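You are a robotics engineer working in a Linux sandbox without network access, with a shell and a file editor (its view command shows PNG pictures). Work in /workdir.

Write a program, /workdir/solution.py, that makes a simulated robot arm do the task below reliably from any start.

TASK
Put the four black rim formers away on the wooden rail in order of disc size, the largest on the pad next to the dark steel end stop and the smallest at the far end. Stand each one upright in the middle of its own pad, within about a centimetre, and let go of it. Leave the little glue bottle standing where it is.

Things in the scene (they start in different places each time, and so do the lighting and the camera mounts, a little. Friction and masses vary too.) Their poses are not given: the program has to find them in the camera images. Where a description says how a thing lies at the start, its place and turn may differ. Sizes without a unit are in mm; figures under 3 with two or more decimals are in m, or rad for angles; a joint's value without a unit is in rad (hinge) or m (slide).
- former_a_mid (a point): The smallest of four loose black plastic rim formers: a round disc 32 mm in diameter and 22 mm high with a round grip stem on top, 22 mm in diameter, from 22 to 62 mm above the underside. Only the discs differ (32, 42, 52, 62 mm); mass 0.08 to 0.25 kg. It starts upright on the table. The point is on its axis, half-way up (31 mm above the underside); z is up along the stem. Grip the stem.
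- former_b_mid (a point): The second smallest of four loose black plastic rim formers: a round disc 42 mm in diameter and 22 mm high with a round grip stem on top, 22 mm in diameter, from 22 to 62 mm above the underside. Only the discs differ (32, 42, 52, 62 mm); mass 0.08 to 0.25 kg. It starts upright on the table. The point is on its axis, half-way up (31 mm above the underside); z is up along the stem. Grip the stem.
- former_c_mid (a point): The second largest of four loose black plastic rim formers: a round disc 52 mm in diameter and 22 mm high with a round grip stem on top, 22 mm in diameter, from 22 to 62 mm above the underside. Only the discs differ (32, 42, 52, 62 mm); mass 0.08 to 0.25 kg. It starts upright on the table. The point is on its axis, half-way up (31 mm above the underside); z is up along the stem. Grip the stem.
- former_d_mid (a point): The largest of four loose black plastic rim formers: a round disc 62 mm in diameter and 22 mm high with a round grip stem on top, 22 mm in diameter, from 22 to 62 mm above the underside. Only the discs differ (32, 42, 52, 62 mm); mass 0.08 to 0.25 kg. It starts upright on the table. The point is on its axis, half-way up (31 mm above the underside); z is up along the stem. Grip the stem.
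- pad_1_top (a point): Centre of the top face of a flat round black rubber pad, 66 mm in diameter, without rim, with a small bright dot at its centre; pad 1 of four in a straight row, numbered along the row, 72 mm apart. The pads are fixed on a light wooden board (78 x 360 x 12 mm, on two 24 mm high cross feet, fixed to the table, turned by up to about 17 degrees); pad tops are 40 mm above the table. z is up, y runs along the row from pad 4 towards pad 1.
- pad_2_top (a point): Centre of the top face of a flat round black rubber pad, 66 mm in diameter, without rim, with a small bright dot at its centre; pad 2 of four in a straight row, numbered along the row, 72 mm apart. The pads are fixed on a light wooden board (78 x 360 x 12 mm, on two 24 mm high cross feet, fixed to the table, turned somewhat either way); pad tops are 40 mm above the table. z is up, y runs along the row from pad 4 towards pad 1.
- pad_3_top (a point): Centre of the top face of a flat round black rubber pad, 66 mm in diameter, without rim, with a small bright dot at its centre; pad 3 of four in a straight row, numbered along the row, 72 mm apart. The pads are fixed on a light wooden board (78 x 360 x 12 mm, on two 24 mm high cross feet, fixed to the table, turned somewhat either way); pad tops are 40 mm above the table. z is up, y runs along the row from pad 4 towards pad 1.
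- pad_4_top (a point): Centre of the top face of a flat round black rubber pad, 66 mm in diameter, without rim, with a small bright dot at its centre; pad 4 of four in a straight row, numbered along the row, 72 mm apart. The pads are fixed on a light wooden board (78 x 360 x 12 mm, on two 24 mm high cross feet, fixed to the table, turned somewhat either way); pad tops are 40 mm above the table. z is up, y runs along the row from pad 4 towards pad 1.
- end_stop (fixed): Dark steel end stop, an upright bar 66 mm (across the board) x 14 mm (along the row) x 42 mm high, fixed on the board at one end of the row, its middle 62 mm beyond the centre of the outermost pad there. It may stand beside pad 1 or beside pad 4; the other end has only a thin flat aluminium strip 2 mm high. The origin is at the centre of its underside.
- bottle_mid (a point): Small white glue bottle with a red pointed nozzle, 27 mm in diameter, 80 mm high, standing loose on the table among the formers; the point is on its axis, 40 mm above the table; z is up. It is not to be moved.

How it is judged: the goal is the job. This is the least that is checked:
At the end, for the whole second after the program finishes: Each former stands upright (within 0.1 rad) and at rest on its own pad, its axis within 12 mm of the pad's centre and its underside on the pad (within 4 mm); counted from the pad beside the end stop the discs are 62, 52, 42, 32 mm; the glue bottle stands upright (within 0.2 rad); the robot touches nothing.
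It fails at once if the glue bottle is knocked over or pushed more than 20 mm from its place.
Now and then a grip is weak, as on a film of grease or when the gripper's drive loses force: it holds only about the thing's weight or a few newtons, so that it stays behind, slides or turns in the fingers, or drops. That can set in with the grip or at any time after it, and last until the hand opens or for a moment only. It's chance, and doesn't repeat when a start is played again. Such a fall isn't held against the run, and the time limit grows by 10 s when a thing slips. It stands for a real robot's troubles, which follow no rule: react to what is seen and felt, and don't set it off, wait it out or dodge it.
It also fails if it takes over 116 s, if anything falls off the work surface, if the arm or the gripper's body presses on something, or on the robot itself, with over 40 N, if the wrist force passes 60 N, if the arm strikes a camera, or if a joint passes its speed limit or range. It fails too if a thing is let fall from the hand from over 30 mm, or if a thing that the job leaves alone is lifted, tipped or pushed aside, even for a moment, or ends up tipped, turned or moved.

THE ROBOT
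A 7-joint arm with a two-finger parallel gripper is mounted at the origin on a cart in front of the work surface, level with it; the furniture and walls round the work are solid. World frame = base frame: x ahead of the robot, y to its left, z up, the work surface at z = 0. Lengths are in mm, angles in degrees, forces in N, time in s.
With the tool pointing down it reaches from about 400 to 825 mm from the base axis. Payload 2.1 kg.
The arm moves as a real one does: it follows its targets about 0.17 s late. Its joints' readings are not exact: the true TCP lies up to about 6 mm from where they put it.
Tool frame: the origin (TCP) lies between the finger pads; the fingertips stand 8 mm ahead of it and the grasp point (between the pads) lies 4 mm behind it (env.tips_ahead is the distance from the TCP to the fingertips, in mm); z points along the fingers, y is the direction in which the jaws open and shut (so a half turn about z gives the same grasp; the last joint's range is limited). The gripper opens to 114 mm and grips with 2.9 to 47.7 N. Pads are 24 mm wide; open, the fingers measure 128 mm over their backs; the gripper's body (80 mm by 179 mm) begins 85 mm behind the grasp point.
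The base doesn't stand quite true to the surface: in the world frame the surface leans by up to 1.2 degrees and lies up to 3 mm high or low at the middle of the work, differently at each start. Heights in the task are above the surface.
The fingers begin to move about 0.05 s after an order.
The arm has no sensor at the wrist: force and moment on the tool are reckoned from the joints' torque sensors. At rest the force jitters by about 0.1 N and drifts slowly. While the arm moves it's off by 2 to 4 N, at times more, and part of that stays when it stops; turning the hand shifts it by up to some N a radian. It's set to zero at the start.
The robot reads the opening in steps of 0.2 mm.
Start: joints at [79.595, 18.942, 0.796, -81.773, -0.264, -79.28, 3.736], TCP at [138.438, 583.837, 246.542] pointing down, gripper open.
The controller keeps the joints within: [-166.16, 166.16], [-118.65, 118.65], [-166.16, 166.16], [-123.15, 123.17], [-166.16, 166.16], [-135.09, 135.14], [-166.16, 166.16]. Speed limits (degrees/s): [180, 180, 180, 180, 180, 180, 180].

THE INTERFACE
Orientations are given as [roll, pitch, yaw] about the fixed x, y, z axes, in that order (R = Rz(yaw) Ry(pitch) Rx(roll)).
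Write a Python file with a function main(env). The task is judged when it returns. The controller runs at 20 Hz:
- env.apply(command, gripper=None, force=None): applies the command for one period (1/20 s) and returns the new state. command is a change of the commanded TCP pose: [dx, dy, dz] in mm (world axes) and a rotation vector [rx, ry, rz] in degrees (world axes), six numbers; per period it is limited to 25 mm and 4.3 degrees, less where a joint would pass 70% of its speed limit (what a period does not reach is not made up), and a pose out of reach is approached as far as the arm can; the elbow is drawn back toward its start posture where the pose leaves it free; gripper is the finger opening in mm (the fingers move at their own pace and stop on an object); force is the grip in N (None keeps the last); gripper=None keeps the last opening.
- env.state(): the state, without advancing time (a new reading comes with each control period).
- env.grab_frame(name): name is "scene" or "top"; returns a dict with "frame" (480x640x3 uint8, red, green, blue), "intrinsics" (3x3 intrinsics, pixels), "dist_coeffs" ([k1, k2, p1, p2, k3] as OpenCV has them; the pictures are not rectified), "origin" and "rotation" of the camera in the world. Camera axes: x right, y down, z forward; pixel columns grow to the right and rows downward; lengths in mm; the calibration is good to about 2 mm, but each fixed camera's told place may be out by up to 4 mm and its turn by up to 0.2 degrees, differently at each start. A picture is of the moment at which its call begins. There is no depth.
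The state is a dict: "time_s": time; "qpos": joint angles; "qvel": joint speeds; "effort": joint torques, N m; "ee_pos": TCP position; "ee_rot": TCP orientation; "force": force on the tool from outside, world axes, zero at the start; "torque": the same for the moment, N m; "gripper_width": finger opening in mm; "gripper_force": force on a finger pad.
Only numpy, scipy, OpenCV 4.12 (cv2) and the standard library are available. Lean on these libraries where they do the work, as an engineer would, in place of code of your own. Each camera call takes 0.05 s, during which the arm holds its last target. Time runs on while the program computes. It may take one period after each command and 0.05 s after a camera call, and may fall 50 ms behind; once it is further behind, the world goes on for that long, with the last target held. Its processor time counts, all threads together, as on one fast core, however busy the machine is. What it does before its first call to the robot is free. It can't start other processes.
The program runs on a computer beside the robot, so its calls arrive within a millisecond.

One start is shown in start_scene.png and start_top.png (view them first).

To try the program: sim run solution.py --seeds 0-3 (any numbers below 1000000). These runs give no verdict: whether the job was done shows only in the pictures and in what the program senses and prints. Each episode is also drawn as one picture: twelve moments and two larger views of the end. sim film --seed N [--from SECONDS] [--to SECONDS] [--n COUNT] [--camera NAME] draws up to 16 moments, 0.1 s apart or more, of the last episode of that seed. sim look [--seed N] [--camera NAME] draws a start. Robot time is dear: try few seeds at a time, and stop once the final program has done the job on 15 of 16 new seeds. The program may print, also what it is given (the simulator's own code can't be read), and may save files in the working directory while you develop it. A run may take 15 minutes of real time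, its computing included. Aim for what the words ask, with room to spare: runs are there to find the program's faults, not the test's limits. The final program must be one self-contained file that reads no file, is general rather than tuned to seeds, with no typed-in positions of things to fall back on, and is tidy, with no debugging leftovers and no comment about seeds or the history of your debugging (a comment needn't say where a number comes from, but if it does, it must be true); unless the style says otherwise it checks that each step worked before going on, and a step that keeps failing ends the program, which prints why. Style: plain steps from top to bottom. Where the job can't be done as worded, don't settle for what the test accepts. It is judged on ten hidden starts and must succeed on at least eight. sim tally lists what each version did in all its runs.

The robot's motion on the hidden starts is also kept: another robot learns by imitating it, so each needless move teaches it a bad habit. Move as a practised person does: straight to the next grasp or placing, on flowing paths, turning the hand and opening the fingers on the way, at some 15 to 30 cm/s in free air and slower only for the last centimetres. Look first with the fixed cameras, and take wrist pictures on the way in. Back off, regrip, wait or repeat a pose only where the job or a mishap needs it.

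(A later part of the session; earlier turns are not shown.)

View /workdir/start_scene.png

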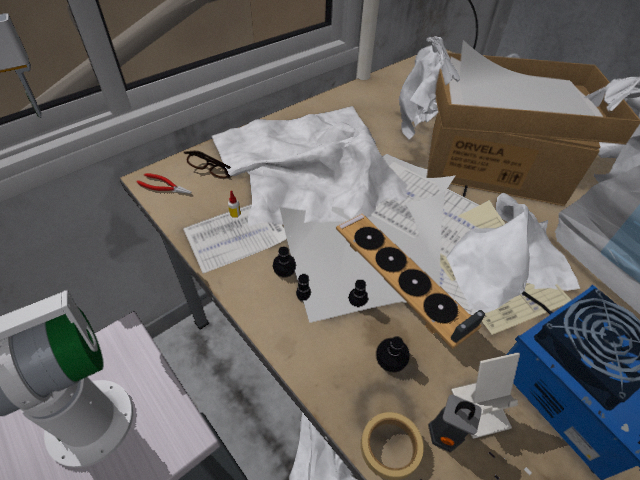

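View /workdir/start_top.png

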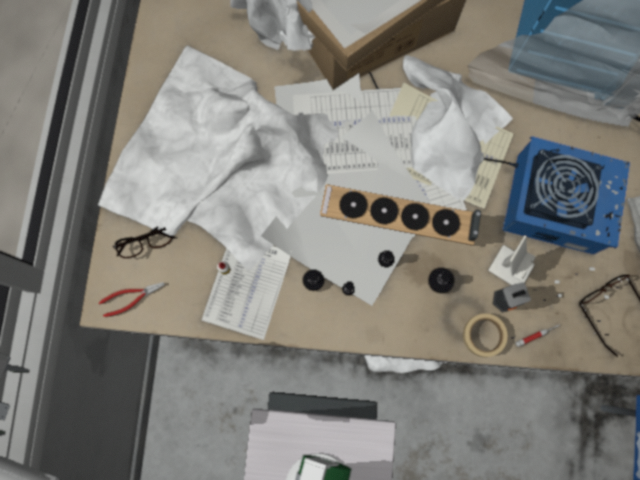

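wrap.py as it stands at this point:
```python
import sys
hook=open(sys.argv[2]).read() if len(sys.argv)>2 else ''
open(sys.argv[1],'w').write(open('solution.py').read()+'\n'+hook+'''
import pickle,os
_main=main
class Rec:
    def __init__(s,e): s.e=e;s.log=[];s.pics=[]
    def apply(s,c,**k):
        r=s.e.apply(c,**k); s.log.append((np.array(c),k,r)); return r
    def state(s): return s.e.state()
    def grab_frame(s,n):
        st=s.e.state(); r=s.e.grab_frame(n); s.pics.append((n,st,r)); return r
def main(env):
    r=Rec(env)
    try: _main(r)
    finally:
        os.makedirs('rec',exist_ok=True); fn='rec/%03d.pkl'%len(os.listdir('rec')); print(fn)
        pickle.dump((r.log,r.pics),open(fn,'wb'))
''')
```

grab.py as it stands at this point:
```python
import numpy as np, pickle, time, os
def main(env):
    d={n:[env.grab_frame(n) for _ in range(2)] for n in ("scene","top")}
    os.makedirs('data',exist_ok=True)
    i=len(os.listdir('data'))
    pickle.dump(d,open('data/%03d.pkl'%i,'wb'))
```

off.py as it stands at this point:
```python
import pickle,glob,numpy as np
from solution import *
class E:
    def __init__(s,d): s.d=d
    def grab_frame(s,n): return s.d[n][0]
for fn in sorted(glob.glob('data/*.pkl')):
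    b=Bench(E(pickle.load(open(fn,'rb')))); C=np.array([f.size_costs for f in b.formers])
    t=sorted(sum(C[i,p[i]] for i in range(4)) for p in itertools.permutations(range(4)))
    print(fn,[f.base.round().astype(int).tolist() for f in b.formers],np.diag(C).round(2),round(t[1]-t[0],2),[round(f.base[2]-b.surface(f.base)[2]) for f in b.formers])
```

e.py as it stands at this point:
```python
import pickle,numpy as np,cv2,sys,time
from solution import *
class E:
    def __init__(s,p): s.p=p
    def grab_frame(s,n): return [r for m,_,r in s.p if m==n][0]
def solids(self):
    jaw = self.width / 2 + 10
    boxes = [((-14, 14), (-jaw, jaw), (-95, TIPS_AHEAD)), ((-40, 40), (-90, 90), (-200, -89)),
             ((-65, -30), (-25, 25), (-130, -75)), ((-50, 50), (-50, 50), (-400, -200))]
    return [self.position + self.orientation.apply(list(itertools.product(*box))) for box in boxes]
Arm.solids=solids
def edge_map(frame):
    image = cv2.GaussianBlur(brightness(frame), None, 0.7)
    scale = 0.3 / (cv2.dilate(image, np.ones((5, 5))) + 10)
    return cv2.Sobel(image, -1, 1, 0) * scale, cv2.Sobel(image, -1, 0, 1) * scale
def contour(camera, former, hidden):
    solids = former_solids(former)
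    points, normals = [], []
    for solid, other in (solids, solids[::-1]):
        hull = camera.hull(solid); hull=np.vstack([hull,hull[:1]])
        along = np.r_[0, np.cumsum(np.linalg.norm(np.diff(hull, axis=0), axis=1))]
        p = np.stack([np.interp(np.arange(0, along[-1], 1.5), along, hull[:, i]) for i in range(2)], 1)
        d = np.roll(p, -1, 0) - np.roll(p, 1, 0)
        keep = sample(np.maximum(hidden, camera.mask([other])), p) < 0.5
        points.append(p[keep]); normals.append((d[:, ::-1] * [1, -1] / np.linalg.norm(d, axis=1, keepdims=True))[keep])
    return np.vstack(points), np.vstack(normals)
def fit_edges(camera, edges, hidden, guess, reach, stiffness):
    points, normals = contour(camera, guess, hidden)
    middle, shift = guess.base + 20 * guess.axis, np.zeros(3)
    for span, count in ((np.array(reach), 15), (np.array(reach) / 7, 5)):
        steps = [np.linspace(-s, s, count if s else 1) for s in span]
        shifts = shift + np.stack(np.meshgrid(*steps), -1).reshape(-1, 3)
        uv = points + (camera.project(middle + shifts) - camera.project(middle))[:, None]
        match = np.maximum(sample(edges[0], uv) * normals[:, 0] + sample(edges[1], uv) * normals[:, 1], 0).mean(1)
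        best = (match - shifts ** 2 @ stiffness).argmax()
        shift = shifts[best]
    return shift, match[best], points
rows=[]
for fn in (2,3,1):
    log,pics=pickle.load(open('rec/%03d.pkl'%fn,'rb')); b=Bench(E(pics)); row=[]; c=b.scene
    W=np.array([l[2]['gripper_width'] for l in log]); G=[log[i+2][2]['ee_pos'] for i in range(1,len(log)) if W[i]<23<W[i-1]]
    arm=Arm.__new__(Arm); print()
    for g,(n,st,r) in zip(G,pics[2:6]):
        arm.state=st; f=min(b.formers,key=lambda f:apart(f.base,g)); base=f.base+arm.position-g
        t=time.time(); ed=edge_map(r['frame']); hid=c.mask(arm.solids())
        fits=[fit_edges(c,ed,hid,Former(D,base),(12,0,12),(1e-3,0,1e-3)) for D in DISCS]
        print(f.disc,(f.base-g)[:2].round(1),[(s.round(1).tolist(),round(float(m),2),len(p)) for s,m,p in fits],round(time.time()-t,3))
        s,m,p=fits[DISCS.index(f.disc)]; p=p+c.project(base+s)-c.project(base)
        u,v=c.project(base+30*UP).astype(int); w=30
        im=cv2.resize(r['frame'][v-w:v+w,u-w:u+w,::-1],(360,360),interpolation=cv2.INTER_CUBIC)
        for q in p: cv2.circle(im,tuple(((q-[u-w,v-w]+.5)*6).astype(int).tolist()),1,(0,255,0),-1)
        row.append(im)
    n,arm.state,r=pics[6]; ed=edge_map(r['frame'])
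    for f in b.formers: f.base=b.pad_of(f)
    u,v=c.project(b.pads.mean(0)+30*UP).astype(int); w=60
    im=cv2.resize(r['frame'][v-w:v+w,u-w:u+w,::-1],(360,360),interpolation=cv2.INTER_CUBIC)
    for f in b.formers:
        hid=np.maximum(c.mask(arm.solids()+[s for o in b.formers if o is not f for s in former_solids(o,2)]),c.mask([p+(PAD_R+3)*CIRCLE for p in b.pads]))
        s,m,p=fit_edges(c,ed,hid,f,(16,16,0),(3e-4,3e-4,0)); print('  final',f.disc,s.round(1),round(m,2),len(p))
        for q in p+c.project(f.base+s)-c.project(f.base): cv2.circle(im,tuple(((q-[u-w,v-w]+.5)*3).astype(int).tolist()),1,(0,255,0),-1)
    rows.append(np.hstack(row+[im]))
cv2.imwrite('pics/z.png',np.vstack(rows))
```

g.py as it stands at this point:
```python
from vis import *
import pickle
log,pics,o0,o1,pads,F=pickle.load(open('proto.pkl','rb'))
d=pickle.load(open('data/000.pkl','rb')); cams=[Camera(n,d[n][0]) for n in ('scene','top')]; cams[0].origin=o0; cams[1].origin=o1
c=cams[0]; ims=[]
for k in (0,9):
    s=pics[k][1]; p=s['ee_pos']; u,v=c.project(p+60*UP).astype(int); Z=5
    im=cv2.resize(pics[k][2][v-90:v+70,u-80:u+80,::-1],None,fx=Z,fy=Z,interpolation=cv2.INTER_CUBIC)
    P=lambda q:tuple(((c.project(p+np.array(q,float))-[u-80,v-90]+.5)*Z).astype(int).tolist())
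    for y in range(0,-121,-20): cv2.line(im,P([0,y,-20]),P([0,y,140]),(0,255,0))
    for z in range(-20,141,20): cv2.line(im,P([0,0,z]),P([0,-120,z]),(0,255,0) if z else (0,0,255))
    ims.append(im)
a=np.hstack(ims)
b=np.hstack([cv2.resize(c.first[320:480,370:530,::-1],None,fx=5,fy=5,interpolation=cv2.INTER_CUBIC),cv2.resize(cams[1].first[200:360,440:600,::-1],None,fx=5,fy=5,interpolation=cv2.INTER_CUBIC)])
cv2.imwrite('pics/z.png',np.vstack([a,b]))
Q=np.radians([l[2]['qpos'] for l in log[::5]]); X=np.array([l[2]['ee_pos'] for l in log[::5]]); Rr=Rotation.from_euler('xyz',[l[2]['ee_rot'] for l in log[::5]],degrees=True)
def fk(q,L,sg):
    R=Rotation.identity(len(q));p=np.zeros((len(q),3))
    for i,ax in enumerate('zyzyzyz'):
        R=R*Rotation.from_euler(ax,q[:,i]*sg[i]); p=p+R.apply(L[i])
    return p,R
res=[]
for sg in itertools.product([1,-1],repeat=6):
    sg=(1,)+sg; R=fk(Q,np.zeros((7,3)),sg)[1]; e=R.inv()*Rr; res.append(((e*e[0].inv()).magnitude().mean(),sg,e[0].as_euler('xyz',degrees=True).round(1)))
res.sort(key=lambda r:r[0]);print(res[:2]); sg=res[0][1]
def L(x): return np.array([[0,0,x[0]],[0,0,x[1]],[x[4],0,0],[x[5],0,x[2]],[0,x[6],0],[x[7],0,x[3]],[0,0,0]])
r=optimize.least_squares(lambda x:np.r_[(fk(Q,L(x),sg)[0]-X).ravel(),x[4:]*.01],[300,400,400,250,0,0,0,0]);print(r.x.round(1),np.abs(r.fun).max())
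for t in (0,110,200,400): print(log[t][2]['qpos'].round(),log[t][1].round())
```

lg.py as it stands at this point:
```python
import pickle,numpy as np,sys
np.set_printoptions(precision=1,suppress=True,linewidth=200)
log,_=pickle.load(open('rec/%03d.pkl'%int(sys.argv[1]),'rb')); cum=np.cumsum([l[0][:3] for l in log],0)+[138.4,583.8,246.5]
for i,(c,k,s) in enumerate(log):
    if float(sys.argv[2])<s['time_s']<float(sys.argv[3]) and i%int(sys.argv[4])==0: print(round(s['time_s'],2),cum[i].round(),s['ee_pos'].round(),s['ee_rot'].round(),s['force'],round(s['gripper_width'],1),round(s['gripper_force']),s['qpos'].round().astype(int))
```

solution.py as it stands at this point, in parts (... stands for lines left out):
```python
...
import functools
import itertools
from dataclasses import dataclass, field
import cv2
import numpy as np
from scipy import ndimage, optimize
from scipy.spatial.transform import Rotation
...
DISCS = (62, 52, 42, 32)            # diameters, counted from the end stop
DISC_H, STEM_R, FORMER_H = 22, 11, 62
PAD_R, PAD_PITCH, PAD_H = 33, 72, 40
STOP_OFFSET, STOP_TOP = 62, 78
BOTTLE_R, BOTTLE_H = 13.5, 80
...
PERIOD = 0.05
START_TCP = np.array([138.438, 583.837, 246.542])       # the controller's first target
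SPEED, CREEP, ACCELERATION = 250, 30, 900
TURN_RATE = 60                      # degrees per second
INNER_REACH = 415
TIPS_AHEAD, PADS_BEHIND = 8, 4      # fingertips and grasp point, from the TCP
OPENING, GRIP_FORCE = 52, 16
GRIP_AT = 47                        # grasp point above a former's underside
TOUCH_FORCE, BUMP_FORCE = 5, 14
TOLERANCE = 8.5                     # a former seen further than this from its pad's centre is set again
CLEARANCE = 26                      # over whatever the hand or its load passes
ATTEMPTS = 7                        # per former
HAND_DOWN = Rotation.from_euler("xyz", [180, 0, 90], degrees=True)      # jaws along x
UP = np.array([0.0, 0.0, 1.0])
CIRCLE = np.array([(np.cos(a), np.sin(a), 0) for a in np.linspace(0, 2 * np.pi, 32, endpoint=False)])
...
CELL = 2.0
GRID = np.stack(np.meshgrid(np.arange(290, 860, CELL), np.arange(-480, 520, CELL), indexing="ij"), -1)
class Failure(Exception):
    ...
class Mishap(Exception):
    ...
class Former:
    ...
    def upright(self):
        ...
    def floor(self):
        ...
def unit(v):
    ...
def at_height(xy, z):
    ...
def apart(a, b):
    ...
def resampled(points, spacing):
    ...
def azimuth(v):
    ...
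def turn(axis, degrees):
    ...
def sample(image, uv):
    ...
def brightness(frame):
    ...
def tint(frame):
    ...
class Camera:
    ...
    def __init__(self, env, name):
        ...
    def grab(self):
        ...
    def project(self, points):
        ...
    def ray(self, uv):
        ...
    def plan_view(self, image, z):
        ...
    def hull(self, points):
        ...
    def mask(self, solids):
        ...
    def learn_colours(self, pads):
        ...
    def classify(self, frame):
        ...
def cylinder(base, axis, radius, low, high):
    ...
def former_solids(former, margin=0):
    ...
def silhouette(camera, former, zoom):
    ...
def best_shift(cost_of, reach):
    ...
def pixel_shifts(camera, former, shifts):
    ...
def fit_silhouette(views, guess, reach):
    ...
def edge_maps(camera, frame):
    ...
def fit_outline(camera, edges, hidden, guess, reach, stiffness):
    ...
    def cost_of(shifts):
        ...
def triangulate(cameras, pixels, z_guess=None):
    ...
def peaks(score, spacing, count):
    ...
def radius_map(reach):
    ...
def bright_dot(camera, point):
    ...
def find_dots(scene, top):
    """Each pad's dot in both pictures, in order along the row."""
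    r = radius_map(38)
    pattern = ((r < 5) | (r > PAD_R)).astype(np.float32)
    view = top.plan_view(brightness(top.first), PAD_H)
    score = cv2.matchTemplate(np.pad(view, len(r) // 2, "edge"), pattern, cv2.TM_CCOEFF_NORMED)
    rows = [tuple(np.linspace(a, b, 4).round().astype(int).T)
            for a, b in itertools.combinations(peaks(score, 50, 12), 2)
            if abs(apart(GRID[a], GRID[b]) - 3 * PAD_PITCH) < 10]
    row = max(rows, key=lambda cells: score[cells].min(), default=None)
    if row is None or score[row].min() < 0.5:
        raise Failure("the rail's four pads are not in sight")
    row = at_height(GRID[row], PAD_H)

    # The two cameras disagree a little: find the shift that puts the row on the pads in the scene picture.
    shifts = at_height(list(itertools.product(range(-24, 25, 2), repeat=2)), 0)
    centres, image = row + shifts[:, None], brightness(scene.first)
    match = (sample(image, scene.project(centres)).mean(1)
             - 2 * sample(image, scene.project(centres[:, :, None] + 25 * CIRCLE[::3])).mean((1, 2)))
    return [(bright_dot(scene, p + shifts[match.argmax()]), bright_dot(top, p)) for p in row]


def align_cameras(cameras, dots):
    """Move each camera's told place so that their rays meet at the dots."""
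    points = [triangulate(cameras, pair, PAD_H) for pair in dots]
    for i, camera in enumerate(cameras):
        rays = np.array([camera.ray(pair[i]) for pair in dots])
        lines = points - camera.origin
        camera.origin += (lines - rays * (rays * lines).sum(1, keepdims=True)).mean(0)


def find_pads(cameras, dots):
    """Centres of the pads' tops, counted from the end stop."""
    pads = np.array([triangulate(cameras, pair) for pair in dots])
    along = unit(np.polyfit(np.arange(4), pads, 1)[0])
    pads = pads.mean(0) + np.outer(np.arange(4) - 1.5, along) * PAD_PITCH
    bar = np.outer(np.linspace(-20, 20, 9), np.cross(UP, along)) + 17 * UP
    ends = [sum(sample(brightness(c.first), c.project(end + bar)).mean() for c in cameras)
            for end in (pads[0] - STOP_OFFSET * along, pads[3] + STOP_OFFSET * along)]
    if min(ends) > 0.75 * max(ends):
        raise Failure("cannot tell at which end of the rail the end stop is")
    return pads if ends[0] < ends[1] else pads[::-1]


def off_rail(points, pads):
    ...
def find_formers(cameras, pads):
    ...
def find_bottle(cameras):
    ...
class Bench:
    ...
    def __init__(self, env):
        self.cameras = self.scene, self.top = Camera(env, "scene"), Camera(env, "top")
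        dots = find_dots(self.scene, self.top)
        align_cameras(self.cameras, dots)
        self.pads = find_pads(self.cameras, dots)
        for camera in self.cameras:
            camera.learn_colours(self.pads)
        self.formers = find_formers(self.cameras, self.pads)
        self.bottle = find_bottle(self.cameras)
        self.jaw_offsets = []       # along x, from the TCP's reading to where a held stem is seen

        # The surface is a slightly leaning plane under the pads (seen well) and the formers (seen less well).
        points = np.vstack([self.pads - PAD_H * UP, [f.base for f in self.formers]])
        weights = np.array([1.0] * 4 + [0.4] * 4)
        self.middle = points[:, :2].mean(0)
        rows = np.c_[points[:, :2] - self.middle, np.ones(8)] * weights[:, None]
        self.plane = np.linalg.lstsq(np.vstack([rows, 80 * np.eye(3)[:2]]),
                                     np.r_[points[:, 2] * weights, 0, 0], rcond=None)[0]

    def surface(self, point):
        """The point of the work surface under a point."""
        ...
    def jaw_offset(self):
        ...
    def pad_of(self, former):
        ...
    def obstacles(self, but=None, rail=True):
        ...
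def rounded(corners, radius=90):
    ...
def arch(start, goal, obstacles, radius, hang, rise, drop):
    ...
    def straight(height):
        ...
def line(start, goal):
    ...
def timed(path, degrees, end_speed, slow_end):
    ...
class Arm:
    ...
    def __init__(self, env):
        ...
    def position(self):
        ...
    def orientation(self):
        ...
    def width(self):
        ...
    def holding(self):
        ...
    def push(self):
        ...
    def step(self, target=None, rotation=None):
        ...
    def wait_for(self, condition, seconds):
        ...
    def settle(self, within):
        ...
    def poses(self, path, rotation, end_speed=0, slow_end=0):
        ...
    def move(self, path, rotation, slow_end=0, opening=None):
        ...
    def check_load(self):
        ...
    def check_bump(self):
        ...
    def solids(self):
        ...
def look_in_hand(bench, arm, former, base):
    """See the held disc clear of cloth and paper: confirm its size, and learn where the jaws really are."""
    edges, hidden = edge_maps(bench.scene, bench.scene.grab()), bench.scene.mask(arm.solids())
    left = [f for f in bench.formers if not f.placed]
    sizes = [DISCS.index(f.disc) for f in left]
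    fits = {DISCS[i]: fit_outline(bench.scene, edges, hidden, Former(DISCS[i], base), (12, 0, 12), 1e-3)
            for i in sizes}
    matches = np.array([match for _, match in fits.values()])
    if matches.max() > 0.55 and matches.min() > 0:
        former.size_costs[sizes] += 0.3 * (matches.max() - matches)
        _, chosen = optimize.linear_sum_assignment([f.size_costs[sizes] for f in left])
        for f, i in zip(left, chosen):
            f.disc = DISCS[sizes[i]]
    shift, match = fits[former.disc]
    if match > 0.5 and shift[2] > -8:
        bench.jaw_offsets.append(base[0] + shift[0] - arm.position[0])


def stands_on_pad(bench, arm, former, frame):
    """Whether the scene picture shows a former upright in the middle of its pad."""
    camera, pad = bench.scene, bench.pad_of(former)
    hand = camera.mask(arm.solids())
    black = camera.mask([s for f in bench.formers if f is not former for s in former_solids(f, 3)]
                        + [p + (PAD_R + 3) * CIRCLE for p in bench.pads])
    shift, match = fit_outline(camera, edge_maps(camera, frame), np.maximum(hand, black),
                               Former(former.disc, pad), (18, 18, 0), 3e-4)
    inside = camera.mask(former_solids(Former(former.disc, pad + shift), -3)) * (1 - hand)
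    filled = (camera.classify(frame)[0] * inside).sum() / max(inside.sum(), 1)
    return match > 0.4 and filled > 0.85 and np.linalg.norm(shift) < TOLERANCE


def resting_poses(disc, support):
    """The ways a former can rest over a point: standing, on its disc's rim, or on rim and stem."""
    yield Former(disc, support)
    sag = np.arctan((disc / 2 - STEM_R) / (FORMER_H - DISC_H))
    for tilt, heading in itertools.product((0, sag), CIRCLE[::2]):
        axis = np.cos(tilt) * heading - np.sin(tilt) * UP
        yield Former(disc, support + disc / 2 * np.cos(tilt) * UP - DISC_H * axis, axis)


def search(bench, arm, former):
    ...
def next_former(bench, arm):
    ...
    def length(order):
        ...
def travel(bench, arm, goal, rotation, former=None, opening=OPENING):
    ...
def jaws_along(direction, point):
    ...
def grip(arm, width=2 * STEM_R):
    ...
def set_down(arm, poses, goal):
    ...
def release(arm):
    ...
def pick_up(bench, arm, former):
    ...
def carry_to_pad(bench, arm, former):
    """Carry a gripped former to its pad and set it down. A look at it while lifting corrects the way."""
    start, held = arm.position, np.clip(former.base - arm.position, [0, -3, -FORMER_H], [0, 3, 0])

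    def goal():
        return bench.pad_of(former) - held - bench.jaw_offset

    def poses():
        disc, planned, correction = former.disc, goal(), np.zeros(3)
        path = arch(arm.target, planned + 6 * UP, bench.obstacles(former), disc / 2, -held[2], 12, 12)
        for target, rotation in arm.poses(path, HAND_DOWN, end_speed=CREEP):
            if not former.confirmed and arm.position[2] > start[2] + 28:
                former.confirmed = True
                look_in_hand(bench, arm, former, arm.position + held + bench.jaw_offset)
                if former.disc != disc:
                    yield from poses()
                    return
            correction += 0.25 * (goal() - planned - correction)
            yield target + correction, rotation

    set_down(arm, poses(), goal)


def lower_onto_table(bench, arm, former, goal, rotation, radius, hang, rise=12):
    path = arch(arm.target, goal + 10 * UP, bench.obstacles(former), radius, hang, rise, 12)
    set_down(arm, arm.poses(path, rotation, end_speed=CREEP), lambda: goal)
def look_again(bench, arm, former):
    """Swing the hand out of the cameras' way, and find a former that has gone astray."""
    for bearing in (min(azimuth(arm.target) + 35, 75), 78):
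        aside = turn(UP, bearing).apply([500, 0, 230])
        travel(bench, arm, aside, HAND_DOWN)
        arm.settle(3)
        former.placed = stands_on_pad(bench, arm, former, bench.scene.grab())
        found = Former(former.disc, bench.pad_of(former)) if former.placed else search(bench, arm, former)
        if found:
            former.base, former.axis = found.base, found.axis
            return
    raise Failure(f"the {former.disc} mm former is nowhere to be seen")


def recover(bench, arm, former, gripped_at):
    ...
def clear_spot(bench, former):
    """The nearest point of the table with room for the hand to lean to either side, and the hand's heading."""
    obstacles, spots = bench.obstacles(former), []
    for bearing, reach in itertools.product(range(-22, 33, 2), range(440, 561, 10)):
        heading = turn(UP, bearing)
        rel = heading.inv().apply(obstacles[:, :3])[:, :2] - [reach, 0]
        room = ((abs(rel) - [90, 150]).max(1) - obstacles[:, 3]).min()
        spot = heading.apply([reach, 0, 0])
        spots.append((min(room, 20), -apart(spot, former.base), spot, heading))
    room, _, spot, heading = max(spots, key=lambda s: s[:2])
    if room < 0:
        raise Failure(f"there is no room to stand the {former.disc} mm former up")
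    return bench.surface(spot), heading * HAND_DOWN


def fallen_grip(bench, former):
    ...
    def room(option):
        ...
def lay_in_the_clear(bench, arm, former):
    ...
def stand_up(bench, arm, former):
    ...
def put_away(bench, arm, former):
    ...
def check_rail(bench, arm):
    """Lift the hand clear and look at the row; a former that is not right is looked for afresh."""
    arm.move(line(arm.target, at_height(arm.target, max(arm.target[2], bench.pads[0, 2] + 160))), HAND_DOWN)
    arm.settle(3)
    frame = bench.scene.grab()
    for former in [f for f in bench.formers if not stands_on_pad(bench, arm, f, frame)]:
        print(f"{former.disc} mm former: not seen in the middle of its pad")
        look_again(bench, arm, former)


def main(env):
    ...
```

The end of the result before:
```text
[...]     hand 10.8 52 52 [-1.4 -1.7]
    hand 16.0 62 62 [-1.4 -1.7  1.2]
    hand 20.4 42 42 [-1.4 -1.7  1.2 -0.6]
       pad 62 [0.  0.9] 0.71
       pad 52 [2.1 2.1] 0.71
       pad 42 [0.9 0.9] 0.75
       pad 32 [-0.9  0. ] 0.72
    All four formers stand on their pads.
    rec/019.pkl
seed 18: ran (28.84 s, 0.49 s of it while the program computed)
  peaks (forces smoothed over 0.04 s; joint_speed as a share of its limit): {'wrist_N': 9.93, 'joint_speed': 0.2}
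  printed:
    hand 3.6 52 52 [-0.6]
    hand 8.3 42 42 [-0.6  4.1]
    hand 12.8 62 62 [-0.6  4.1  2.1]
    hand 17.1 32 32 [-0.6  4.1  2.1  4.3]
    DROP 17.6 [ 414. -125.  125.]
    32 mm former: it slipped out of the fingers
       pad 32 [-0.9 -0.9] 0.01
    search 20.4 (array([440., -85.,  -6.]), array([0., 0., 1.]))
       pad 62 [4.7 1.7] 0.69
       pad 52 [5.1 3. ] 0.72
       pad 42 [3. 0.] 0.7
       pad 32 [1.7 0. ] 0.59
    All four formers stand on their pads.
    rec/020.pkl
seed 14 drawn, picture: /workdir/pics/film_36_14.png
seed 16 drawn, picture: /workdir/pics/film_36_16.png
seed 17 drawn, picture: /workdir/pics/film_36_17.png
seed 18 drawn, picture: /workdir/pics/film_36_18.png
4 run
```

```bash
cd /workdir; python3 - <<'E'
s=open('/workdir/solution.py').read()
def rep(a,b):
    global s
    assert s.count(a)==1,(a,s.count(a)); s=s.replace(a,b)
rep("if matches.max() > 0.55 and matches.min() > 0:\n","if matches.max() > 0.6 and matches.min() > 0:\n        former.confirmed = True\n")
rep("    def poses():","    def poses(look):")
rep("""            if not former.confirmed and arm.position[2] > start[2] + 28:
                former.confirmed = True
""","""            if look and arm.position[2] > start[2] + 28:
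                look = False
""")
rep("yield from poses()","yield from poses(look=False)")
rep("set_down(arm, poses(), goal)","set_down(arm, poses(look=not former.confirmed), goal)")
open('/workdir/solution.py','w').write(s)
E
cat trace.py > swap.py; cat >> swap.py <<'E'
_ff=find_formers
def find_formers(c,p):
    F=_ff(c,p); a=max(F,key=lambda f:f.base[1]); i=F.index(a); j=i+1 if i<3 else i-1; b=F[j]
    print('true',a.disc,b.disc); a.disc,b.disc=b.disc,a.disc
    for f,k,l in ((a,j,i),(b,i,j)): f.size_costs[k]=.11; f.size_costs[l]=.12
    return F
E
python3 wrap.py dev.py swap.py; sim run dev.py --seeds 19; sim run grab.py --seeds 100-127 | tail -1; python3 off.py | tail -28
cat > m.py <<'E'
exec(open('off.py').read().split('for fn')[0])
T=[]
for fn in sorted(glob.glob('data/*.pkl'))[12:]:
    b=Bench(E(pickle.load(open(fn,'rb')))); c=b.top; im=cv2.resize(c.first[...,::-1],None,fx=1.5,fy=1.5)
    P=lambda p:tuple((c.project(p)*1.5).astype(int).tolist())
    for f in b.formers: cv2.putText(im,str(f.disc),P(f.base+[10,-32,0]),0,.5,(0,0,255),1)
    cv2.circle(im,P(b.pads[0]),6,(0,255,0),2); cv2.circle(im,P(b.bottle+60*UP),14,(255,0,0),1)
    u,v=P(np.array([530,20,0.])); T.append(im[v-135:v+135,u-240:u+240])
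cv2.imwrite('pics/z.png',np.vstack([np.hstack(T[i:i+4]) for i in range(0,28,4)]))
E
python3 m.py
```

View /workdir/pics/z.png

```text
seed 19: ran (23.0 s, 0.15 s of it while the program computed)
  peaks (forces smoothed over 0.04 s; joint_speed as a share of its limit): {'wrist_N': 13.06, 'joint_speed': 0.22}
  printed:
    true 52 42
    hand 3.8 42 52 [-1.4]
    62 mm former: it slipped out of the fingers
    hand 10.5 62 62 [-1.4  0.9]
    hand 14.6 42 42 [-1.4  0.9  0.6]
    hand 18.9 32 32 [-1.4  0.9  0.6  2. ]
       pad 62 [ 0.9 -2.1] 0.58
       pad 52 [2.1 1.3] 0.71
       pad 42 [3.  1.3] 0.69
       pad 32 [3.  1.7] 0.65
    All four formers stand on their pads.
    rec/023.pkl
seed 19 drawn, picture: /workdir/pics/film_37_19.png
1 run
28 run
data/012.pkl [[480, -296, -10], [517, 246, -2], [484, -28, -5], [520, -203, -7]] [0.13 0.11 0.05 0.29] 0.04 [-2, -1, 0, -1]
data/013.pkl [[556, -166, 1], [444, 64, -3], [522, 278, -9], [542, 16, -5]] [0.07 0.13 0.14 0.09] 0.02 [0, 0, -3, -4]
data/014.pkl [[551, -172, -4], [482, 124, -7], [465, -256, -8], [485, 219, -4]] [0.09 0.07 0.16 0.11] 0.13 [1, -2, -2, 0]
data/015.pkl [[348, 330, 5], [482, -161, 6], [406, 121, 9], [483, 157, 1]] [0.13 0.12 0.11 0.09] 0.18 [0, 2, 4, -2]
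data/016.pkl [[513, 115, -3], [416, 223, 1], [497, 297, 1], [435, -190, 0]] [0.05 0.05 0.19 0.17] 0.11 [-2, 1, 1, 0]
data/017.pkl [[523, -75, 0], [450, 251, -2], [386, -186, 9], [423, 0, 1]] [0.04 0.07 0.18 0.19] 0.12 [-2, -1, 4, -1]
data/018.pkl [[458, -111, 2], [390, -234, -5], [483, -22, -1], [551, 340, 8]] [0.08 0.19 0.06 0.19] 0.14 [3, -3, -3, 1]
data/019.pkl [[530, -191, -1], [449, 55, 0], [392, -192, -1], [540, 188, 1]] [0.1  0.09 0.16 0.13] 0.13 [0, 0, 0, 1]
data/020.pkl [[483, 160, -1], [443, -93, -1], [401, 238, 3], [433, -253, -6]] [0.04 0.06 0.06 0.32] 0.13 [-3, 0, 1, -3]
data/021.pkl [[497, 70, -2], [498, -97, -1], [493, -208, 2], [480, 327, 2]] [0.1  0.04 0.21 0.24] 0.14 [-2, -2, 1, 2]
data/022.pkl [[556, 29, -4], [568, -300, 4], [460, -4, -7], [473, 261, -3]] [0.04 0.2  0.08 0.12] 0.07 [-2, 3, -4, 1]
data/023.pkl [[485, 267, -5], [455, 184, -9], [512, -165, 6], [524, -75, 0]] [0.1  0.09 0.12 0.09] 0.09 [1, -4, 2, -1]
data/024.pkl [[502, -161, 4], [417, -141, 0], [398, 244, -9], [455, -28, -6]] [0.11 0.15 0.06 0.08] 0.11 [4, 2, -2, -4]
data/025.pkl [[411, -180, -4], [392, 286, 3], [422, 52, 1], [482, 83, 0]] [0.14 0.09 0.16 0.14] 0.12 [-2, 1, 1, 0]
data/026.pkl [[421, 278, 2], [482, -13, -2], [403, -194, 5], [469, -188, 6]] [0.1  0.04 0.2  0.18] 0.06 [3, -3, 1, 3]
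data/027.pkl [[477, 42, -1], [344, 366, -6], [434, -59, -1], [509, -125, 0]] [0.06 0.18 0.05 0.1 ] 0.09 [-1, 0, -1, -1]
data/028.pkl [[481, -75, -5], [555, 43, -3], [420, -251, -1], [410, 82, 2]] [0.03 0.04 0.27 0.22] 0.13 [-3, -3, 2, 2]
data/029.pkl [[350, 312, -1], [461, -308, -5], [464, -5, -6], [552, 140, -2]] [0.1  0.17 0.05 0.09] 0.16 [2, -1, -4, -1]
data/030.pkl [[402, 245, -4], [423, -10, -4], [472, 102, 0], [521, 217, -2]] [0.04 0.08 0.1  0.11] 0.14 [-2, -1, 2, 0]
data/031.pkl [[558, -98, -6], [437, 70, 0], [475, 346, 5], [394, -231, -5]] [0.04 0.16 0.2  0.18] 0.24 [-5, 0, 2, -1]
data/032.pkl [[487, -202, 0], [504, 57, -1], [480, 214, 0], [404, 284, 0]] [0.13 0.05 0.09 0.14] 0.12 [0, -1, -1, -1]
data/033.pkl [[484, -193, 5], [522, 221, -1], [451, 330, 0], [523, -127, 0]] [0.11 0.11 0.18 0.09] 0.06 [3, 0, 1, -2]
data/034.pkl [[463, 309, -5], [540, 15, -4], [489, -213, 4], [420, -49, -1]] [0.13 0.05 0.19 0.13] 0.12 [0, -3, 2, -1]
data/035.pkl [[462, -29, 0], [438, -221, 0], [419, 296, 6], [454, 55, 3]] [0.05 0.2  0.13 0.2 ] 0.19 [-1, 2, 1, 1]
data/036.pkl [[536, 6, 1], [508, 311, 9], [554, -248, 0], [362, 277, 8]] [0.04 0.15 0.17 0.11] 0.09 [-1, 3, 1, 0]
data/037.pkl [[572, 35, -6], [523, -74, -5], [463, 140, -5], [386, -235, -1]] [0.03 0.04 0.06 0.34] 0.13 [-5, -2, -5, 7]
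data/038.pkl [[546, 287, -5], [492, -286, 1], [459, -108, 1], [406, 254, -1]] [0.18 0.15 0.09 0.08] 0.19 [-2, -2, 0, 1]
data/039.pkl [[421, -139, -4], [541, 120, -3], [572, 13, -5], [450, 105, -3]] [0.13 0.05 0.06 0.15] 0.11 [-2, 0, -2, 0]
```

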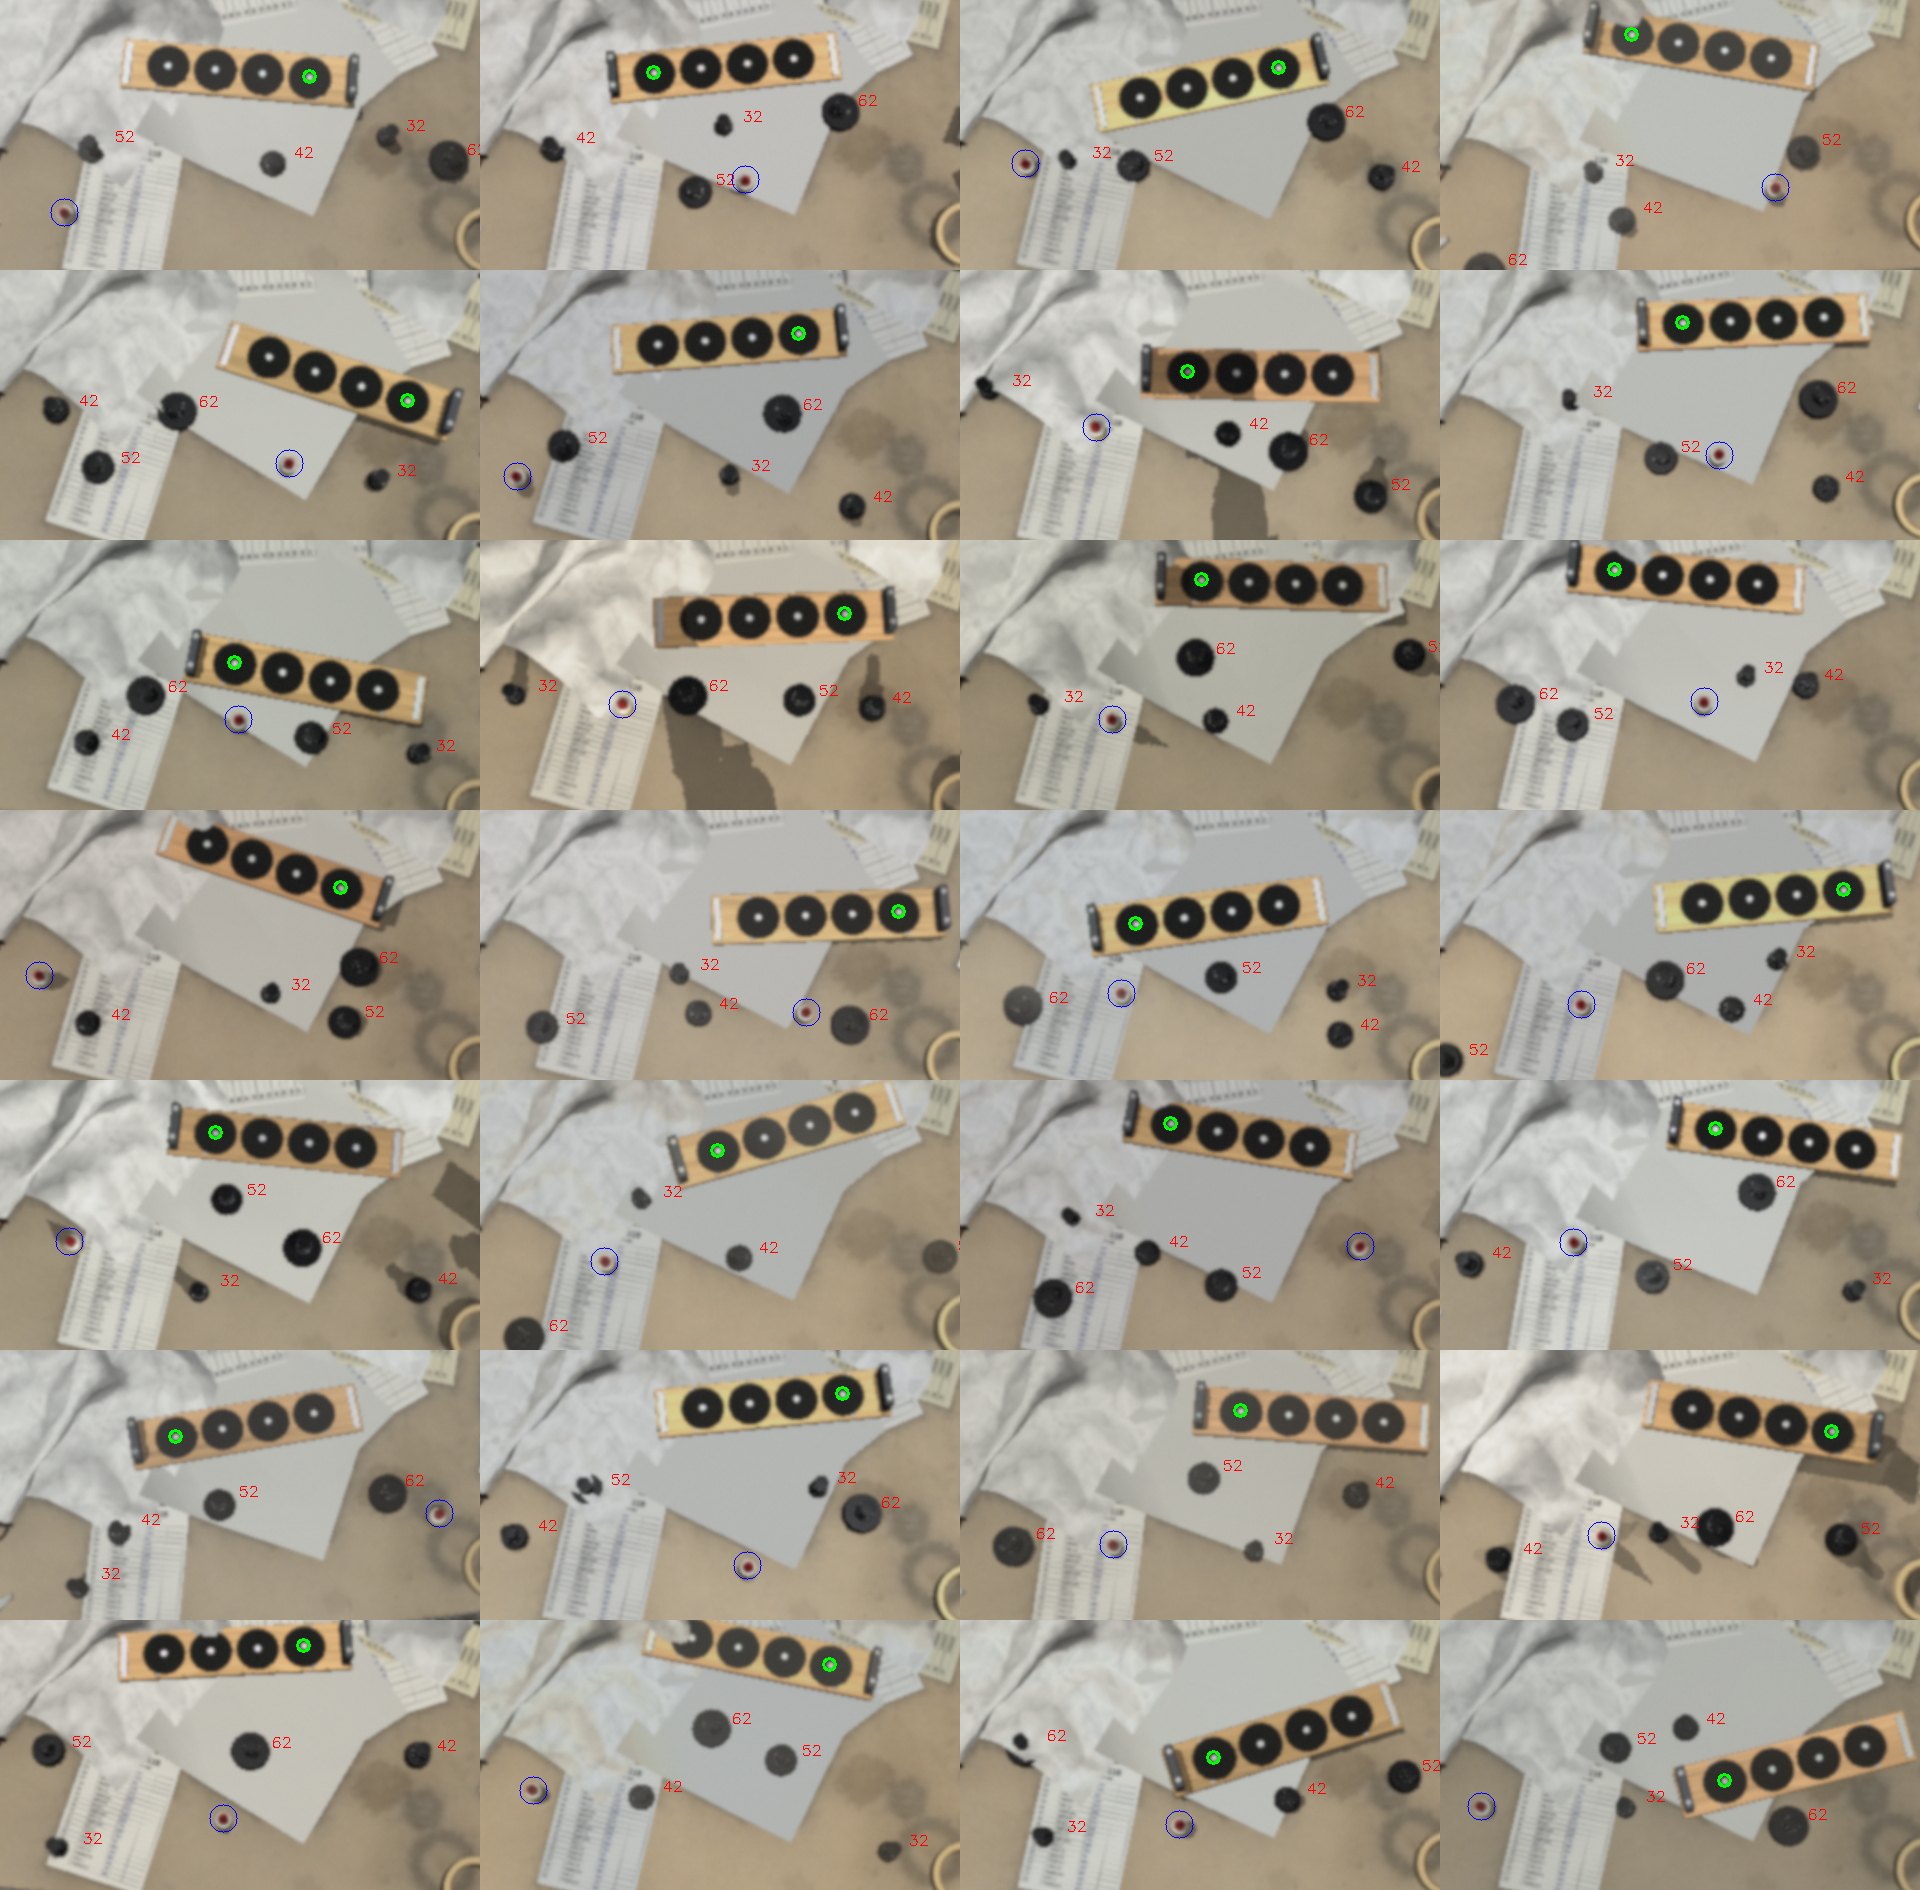

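```bash
cd /workdir; python3 - <<'E'
s=open('/workdir/solution.py').read()
def rep(a,b):
    global s
    assert s.count(a)==1,(a,s.count(a)); s=s.replace(a,b)
a=s.index("    rows = [tuple(np.linspace(a, b, 4)"); b=s.index("    # The two cameras disagree")
s=s[:a]+'''
    # Cloth may cover part of an end pad, so rows are built from a first and a third pad.
    def likeness(row):
        return sample(score, (row - GRID[0, 0])[:, ::-1] / CELL)

    rows = [GRID[a] + np.outer(np.arange(4) / 2, GRID[b] - GRID[a])
            for a, b in itertools.permutations(peaks(score, 50, 12), 2)
            if abs(apart(GRID[a], GRID[b]) - 2 * PAD_PITCH) < 8]
    row = max(rows, key=lambda row: likeness(row).sum(), default=None)
    if row is None or np.sort(likeness(row))[1] < 0.5:
        raise Failure("the rail's four pads are not in sight")
    row = at_height(row, PAD_H)

'''+s[b:]
rep("camera.origin += (lines - rays * (rays * lines).sum(1, keepdims=True)).mean(0)","camera.origin += np.median(lines - rays * (rays * lines).sum(1, keepdims=True), axis=0)")
rep('''    pads = np.array([triangulate(cameras, pair) for pair in dots])
    along = unit(np.polyfit(np.arange(4), pads, 1)[0])
    pads = pads.mean(0) + np.outer(np.arange(4) - 1.5, along) * PAD_PITCH
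''','''    points, rows = np.array([triangulate(cameras, pair) for pair in dots]), []
    for used in ([0, 1, 2, 3], *map(list, itertools.combinations(range(4), 3))):    # one dot may be covered
        along = unit(np.polyfit(used, points[used], 1)[0])
        row = points[used].mean(0) + np.outer(np.arange(4) - np.mean(used), along) * PAD_PITCH
        rows.append((max(abs(row - points)[used].max(), 1.2), row, along))
    misfit, pads, along = min(rows, key=lambda row: row[0])
    if misfit > 4:
        raise Failure("the pads' dots do not form a row")
''')
rep('''                                     np.r_[points[:, 2] * weights, 0, 0], rcond=None)[0]
''','''                                     np.r_[points[:, 2] * weights, 0, 0], rcond=None)[0]
        for former in self.formers:
            former.base = self.surface(former.base)
''')
a=s.index("def stands_on_pad("); b=s.index("def resting_poses")
s=s[:a]+'''def seen_on_pad(bench, arm, former, frame):
    """The former as the scene picture shows it standing on its pad, or None if it does not."""
    camera, pad = bench.scene, bench.pad_of(former)
    hand = camera.mask(arm.solids())
    black = camera.mask([s for f in bench.formers if f is not former for s in former_solids(f, 3)]
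                        + [p + (PAD_R + 3) * CIRCLE for p in bench.pads])
    shift, match = fit_outline(camera, edge_maps(camera, frame), np.maximum(hand, black),
                               Former(former.disc, pad), (18, 18, 0), 3e-4)
    seen = Former(former.disc, pad + shift)
    stem, disc = [camera.mask([solid]) * (1 - hand) for solid in former_solids(seen, -3)]
    dark, white = camera.classify(frame)
    gaps = ((1 - dark) * stem).sum() / max(stem.sum(), 1) + ((1 - dark - white) * disc).sum() / max(disc.sum(), 1)
    return seen if match > 0.4 and gaps < 0.15 else None


def is_home(bench, seen):
    return seen is not None and seen.upright and apart(seen.base, bench.pad_of(seen)) < TOLERANCE


'''+s[b:]
rep('''        former.placed = stands_on_pad(bench, arm, former, bench.scene.grab())
        found = Former(former.disc, bench.pad_of(former)) if former.placed else search(bench, arm, former)
        if found:
            former.base, former.axis = found.base, found.axis
''','''        found = seen_on_pad(bench, arm, former, bench.scene.grab()) or search(bench, arm, former)
        if found:
            former.base, former.axis, former.placed = found.base, found.axis, is_home(bench, found)
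''')
rep("if not stands_on_pad(bench, arm, f, frame)]","if not is_home(bench, seen_on_pad(bench, arm, f, frame))]")
rep('''itertools.product(range(-22, 33, 2), range(440, 561, 10))''','''itertools.product(range(-20, 33, 4), range(440, 701, 10))''')
rep('''        spots.append((min(room, 20), -apart(spot, former.base), spot, heading))''','''        if -170 < spot[1] < 270:        # the middle of the work surface
            spots.append((min(room, 20), -apart(spot, former.base), spot, heading))''')
open('/workdir/solution.py','w').write(s)
E
cat > off2.py <<'E'
exec(open('off.py').read().split('for fn')[0])
import solution
for fn in sorted(glob.glob('data/*.pkl')):
    b=Bench(E(pickle.load(open(fn,'rb')))); pads=b.pads; cams=b.cameras
    along=unit(pads[3]-pads[0]); bar = np.outer(np.linspace(-20, 20, 9), np.cross(UP, along)) + 17 * UP
    ends = [sum(sample(brightness(c.first), c.project(end + bar)).mean() for c in cams) for end in (pads[0] - 62 * along, pads[3] + 62 * along)]
    dots=find_dots(*cams); pts=np.array([triangulate(cams,p) for p in dots]); 
    res=[np.linalg.norm(pts-p,axis=1).min() for p in pads]
    print(fn[5:8],round(ends[0]/ends[1],2),np.round(res,1),'gap',[round(off_rail(f.base,pads)) for f in b.formers],'bot',round(min(apart(f.base,b.bottle) for f in b.formers)),round(off_rail(b.bottle,pads)),'r',round(min(np.hypot(*f.base[:2]) for f in b.formers)),np.hypot(*pads[:,:2].T).round()[[0,3]],pads[:,1].min().round())
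b=Bench(E(pickle.load(open('data/000.pkl','rb'))))
for p in (((478,355),(518,238)),((517,346),(531,212)),((460,400),(527,273)),((463,396),(530,271))): print(triangulate(b.cameras,p).round())
class R:
    def __init__(s,p): s.p=p
    def grab_frame(s,n): return [r for m,_,r in s.p if m==n][0]
for fn in (4,5,6,7,15,16,17,19,20,21,22,23,13,18):
    log,pics=pickle.load(open('rec/%03d.pkl'%fn,'rb')); b=Bench(R(pics)); arm=Arm.__new__(Arm)
    n,arm.state,r=[p for p in pics if p[0]=='scene'][-1]
    for f in b.formers: f.base=b.pad_of(f)
    print(fn,[(lambda s:s and round(apart(s.base,f.base),1))(seen_on_pad(b,arm,f,r['frame'])) for f in b.formers],'empty:',[seen_on_pad(b,arm,f,b.scene.first) for f in b.formers])
E
python3 off2.py | sed 's/np.float64//g'
```

```text
000 0.35 [0.4 0.5 0.3 0.2] gap [68, 178, 240, 63] bot 121 262 r 443 [661. 641.] -228.0
001 0.35 [0.6 0.5 0.1 0.5] gap [275, 293, 178, 131] bot 77 116 r 436 [679. 712.] -27.0
002 0.27 [0.2 0.4 0.1 0.2] gap [319, 108, 166, 163] bot 72 247 r 423 [683. 658.] -193.0
003 0.32 [0.2 0.3 0.1 0.1] gap [234, 110, 59, 72] bot 160 197 r 443 [682. 671.] -112.0
004 0.39 [0.1 0.3 0.5 0.3] gap [98, 191, 264, 236] bot 131 225 r 424 [683. 691.] -251.0
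005 0.36 [0.3 0.2 0.2 0.2] gap [92, 97, 148, 128] bot 114 156 r 423 [611. 658.] -49.0
006 0.41 [0.1 0.1 0.3 0.2] gap [220, 151, 176, 147] bot 67 129 r 431 [660. 671.] -188.0
007 0.32 [0.4 0.3 0.1 0.2] gap [197, 262, 93, 133] bot 164 186 r 422 [678. 683.] -231.0
008 0.37 [0.4 0.7 0.2 0.1] gap [117, 53, 104, 170] bot 117 185 r 460 [617. 651.] -100.0
009 0.38 [0.2 0.3 0.1 0.2] gap [169, 160, 140, 138] bot 199 204 r 466 [692. 645.] -143.0
010 0.38 [0.3 0.4 0.1 0.1] gap [81, 63, 144, 227] bot 67 112 r 452 [603. 641.] -126.0
011 0.31 [0.3 0.2 0.3 0.3] gap [143, 40, 76, 98] bot 115 147 r 418 [553. 574.] -205.0
012 0.31 [0.2 0.2 0.1 0.3] gap [150, 93, 93, 53] bot 110 201 r 485 [616. 648.] -88.0
013 0.28 [0.3 0.2 0.2 0.2] gap [45, 145, 95, 50] bot 76 145 r 449 [637. 645.] -98.0
014 0.37 [0.3 0.3 0.2 0.2] gap [52, 55, 154, 53] bot 58 111 r 498 [636. 592.] -99.0
015 0.31 [1.  0.3 0.1 0.4] gap [355, 92, 241, 178] bot 78 161 r 424 [691. 641.] -127.0
016 0.38 [0.4 0.4 0.5 0.3] gap [76, 194, 209, 83] bot 132 108 r 472 [596. 601.] -225.0
017 0.34 [0.3 0.4 0.2 0.2] gap [76, 103, 227, 165] bot 80 150 r 423 [648. 624.] -92.0
018 0.26 [0.4 0.2 0.3 0.3] gap [72, 137, 49, 230] bot 183 58 r 455 [573. 595.] -178.0
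019 0.37 [0.5 0.1 0.1 0.6] gap [84, 163, 222, 105] bot 87 170 r 436 [651. 684.] -205.0
020 0.33 [0.1 0.2 0.1 0.1] gap [52, 45, 122, 40] bot 109 47 r 452 [539. 551.] -185.0
021 0.41 [0.1 0.1 0.1 0.2] gap [69, 83, 99, 210] bot 95 89 r 502 [647. 609.] -160.0
022 0.29 [0.2 0.2 0.1 0. ] gap [75, 63, 171, 166] bot 118 185 r 460 [670. 697.] -193.0
023 0.25 [0.1 0.1 0.1 0.1] gap [174, 196, 104, 101] bot 78 153 r 491 [695. 669.] -94.0
024 0.3 [0.3 0.3 0.3 0.3] gap [62, 149, 278, 145] bot 92 239 r 440 [631. 684.] -128.0
025 0.41 [0.3 0.1 0.2 0.2] gap [128, 261, 102, 52] bot 73 112 r 425 [635. 570.] -251.0
026 0.35 [0.1 0.1 0.1 0. ] gap [109, 53, 165, 100] bot 147 65 r 447 [563. 599.] -94.0
027 0.46 [0.2 0.1 0.2 0.3] gap [67, 330, 122, 55] bot 130 117 r 438 [655. 589.] -223.0
028 0.48 [0.1 0.1 0.5 0.4] gap [119, 56, 165, 203] bot 201 154 r 418 [654. 651.] -155.0
029 0.36 [0.4 0.3 0.4 0.4] gap [279, 204, 121, 60] bot 109 132 r 464 [622. 704.] -186.0
030 0.35 [0.2 0.2 0.1 0.1] gap [254, 189, 160, 131] bot 211 108 r 423 [671. 648.] -148.0
031 0.3 [0.4 0.4 0.1 0.5] gap [44, 197, 270, 174] bot 122 170 r 441 [655. 658.] -253.0
032 0.34 [0.2 0.2 0.4 0.4] gap [101, 71, 88, 160] bot 81 154 r 494 [621. 630.] -105.0
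033 0.35 [0.5 0.4 0.2 0.5] gap [142, 111, 227, 97] bot 164 209 r 521 [684. 645.] -167.0
034 0.33 [0.1 0.1 0.2 0.1] gap [254, 61, 70, 168] bot 157 182 r 423 [632. 648.] -264.0
035 0.34 [0.3 0.1 0.2 0.3] gap [132, 120, 234, 155] bot 82 178 r 458 [637. 641.] -211.0
036 0.38 [0.5 0.3 0.2 0.5] gap [115, 109, 135, 247] bot 116 221 r 456 [704. 687.] -61.0
037 0.44 [0.1 0.2 0.3 7.2] gap [88, 115, 214, 219] bot 156 244 r 452 [682. 709.] -147.0
038 0.42 [0.3 0.5 0.2 0.2] gap [194, 69, 50, 202] bot 167 43 r 471 [519. 615.] -205.0
039 0.44 [0.3 0.3 0.3 0.3] gap [46, 75, 60, 82] bot 205 282 r 443 [487. 594.] -254.0
[ 507. -365.  129.]
[ 562. -396.  130.]
[ 437. -385.  113.]
[ 438. -386.  128.]
4 [(3.0), (1.2), (2.3), (1.2)] empty: [None, None, None, None]
5 [(3.5), (1.5), (0.9), (0.9)] empty: [None, None, None, None]
6 [(3.1), (3.3), (5.5), (5.0)] empty: [None, None, None, None]
7 [(1.9), (3.5), (5.6), (5.6)] empty: [None, None, None, None]
15 [(3.1), (3.1), (2.4), (1.5)] empty: [None, None, None, None]
16 [(2.1), (4.0), (3.1), (5.5)] empty: [None, None, None, None]
17 [(0.9), (5.1), (3.0), (4.9)] empty: [None, None, None, None]
19 [(0.9), (3.0), (1.2), (0.9)] empty: [None, None, None, None]
20 [(5.0), (6.0), (3.0), (1.7)] empty: [None, None, None, None]
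21 [(0.9), (3.3), (3.0), (4.0)] empty: [None, None, None, None]
22 [(1.2), (2.1), (1.2), (1.2)] empty: [None, None, None, None]
23 [(2.3), (2.5), (3.3), (3.1)] empty: [None, None, None, None]
13 [(1.5), (0.9), (10.3), None] empty: [None, None, None, None]
18 [(0.9), (2.5), None, (3.9)] empty: [None, None, None, None]
```

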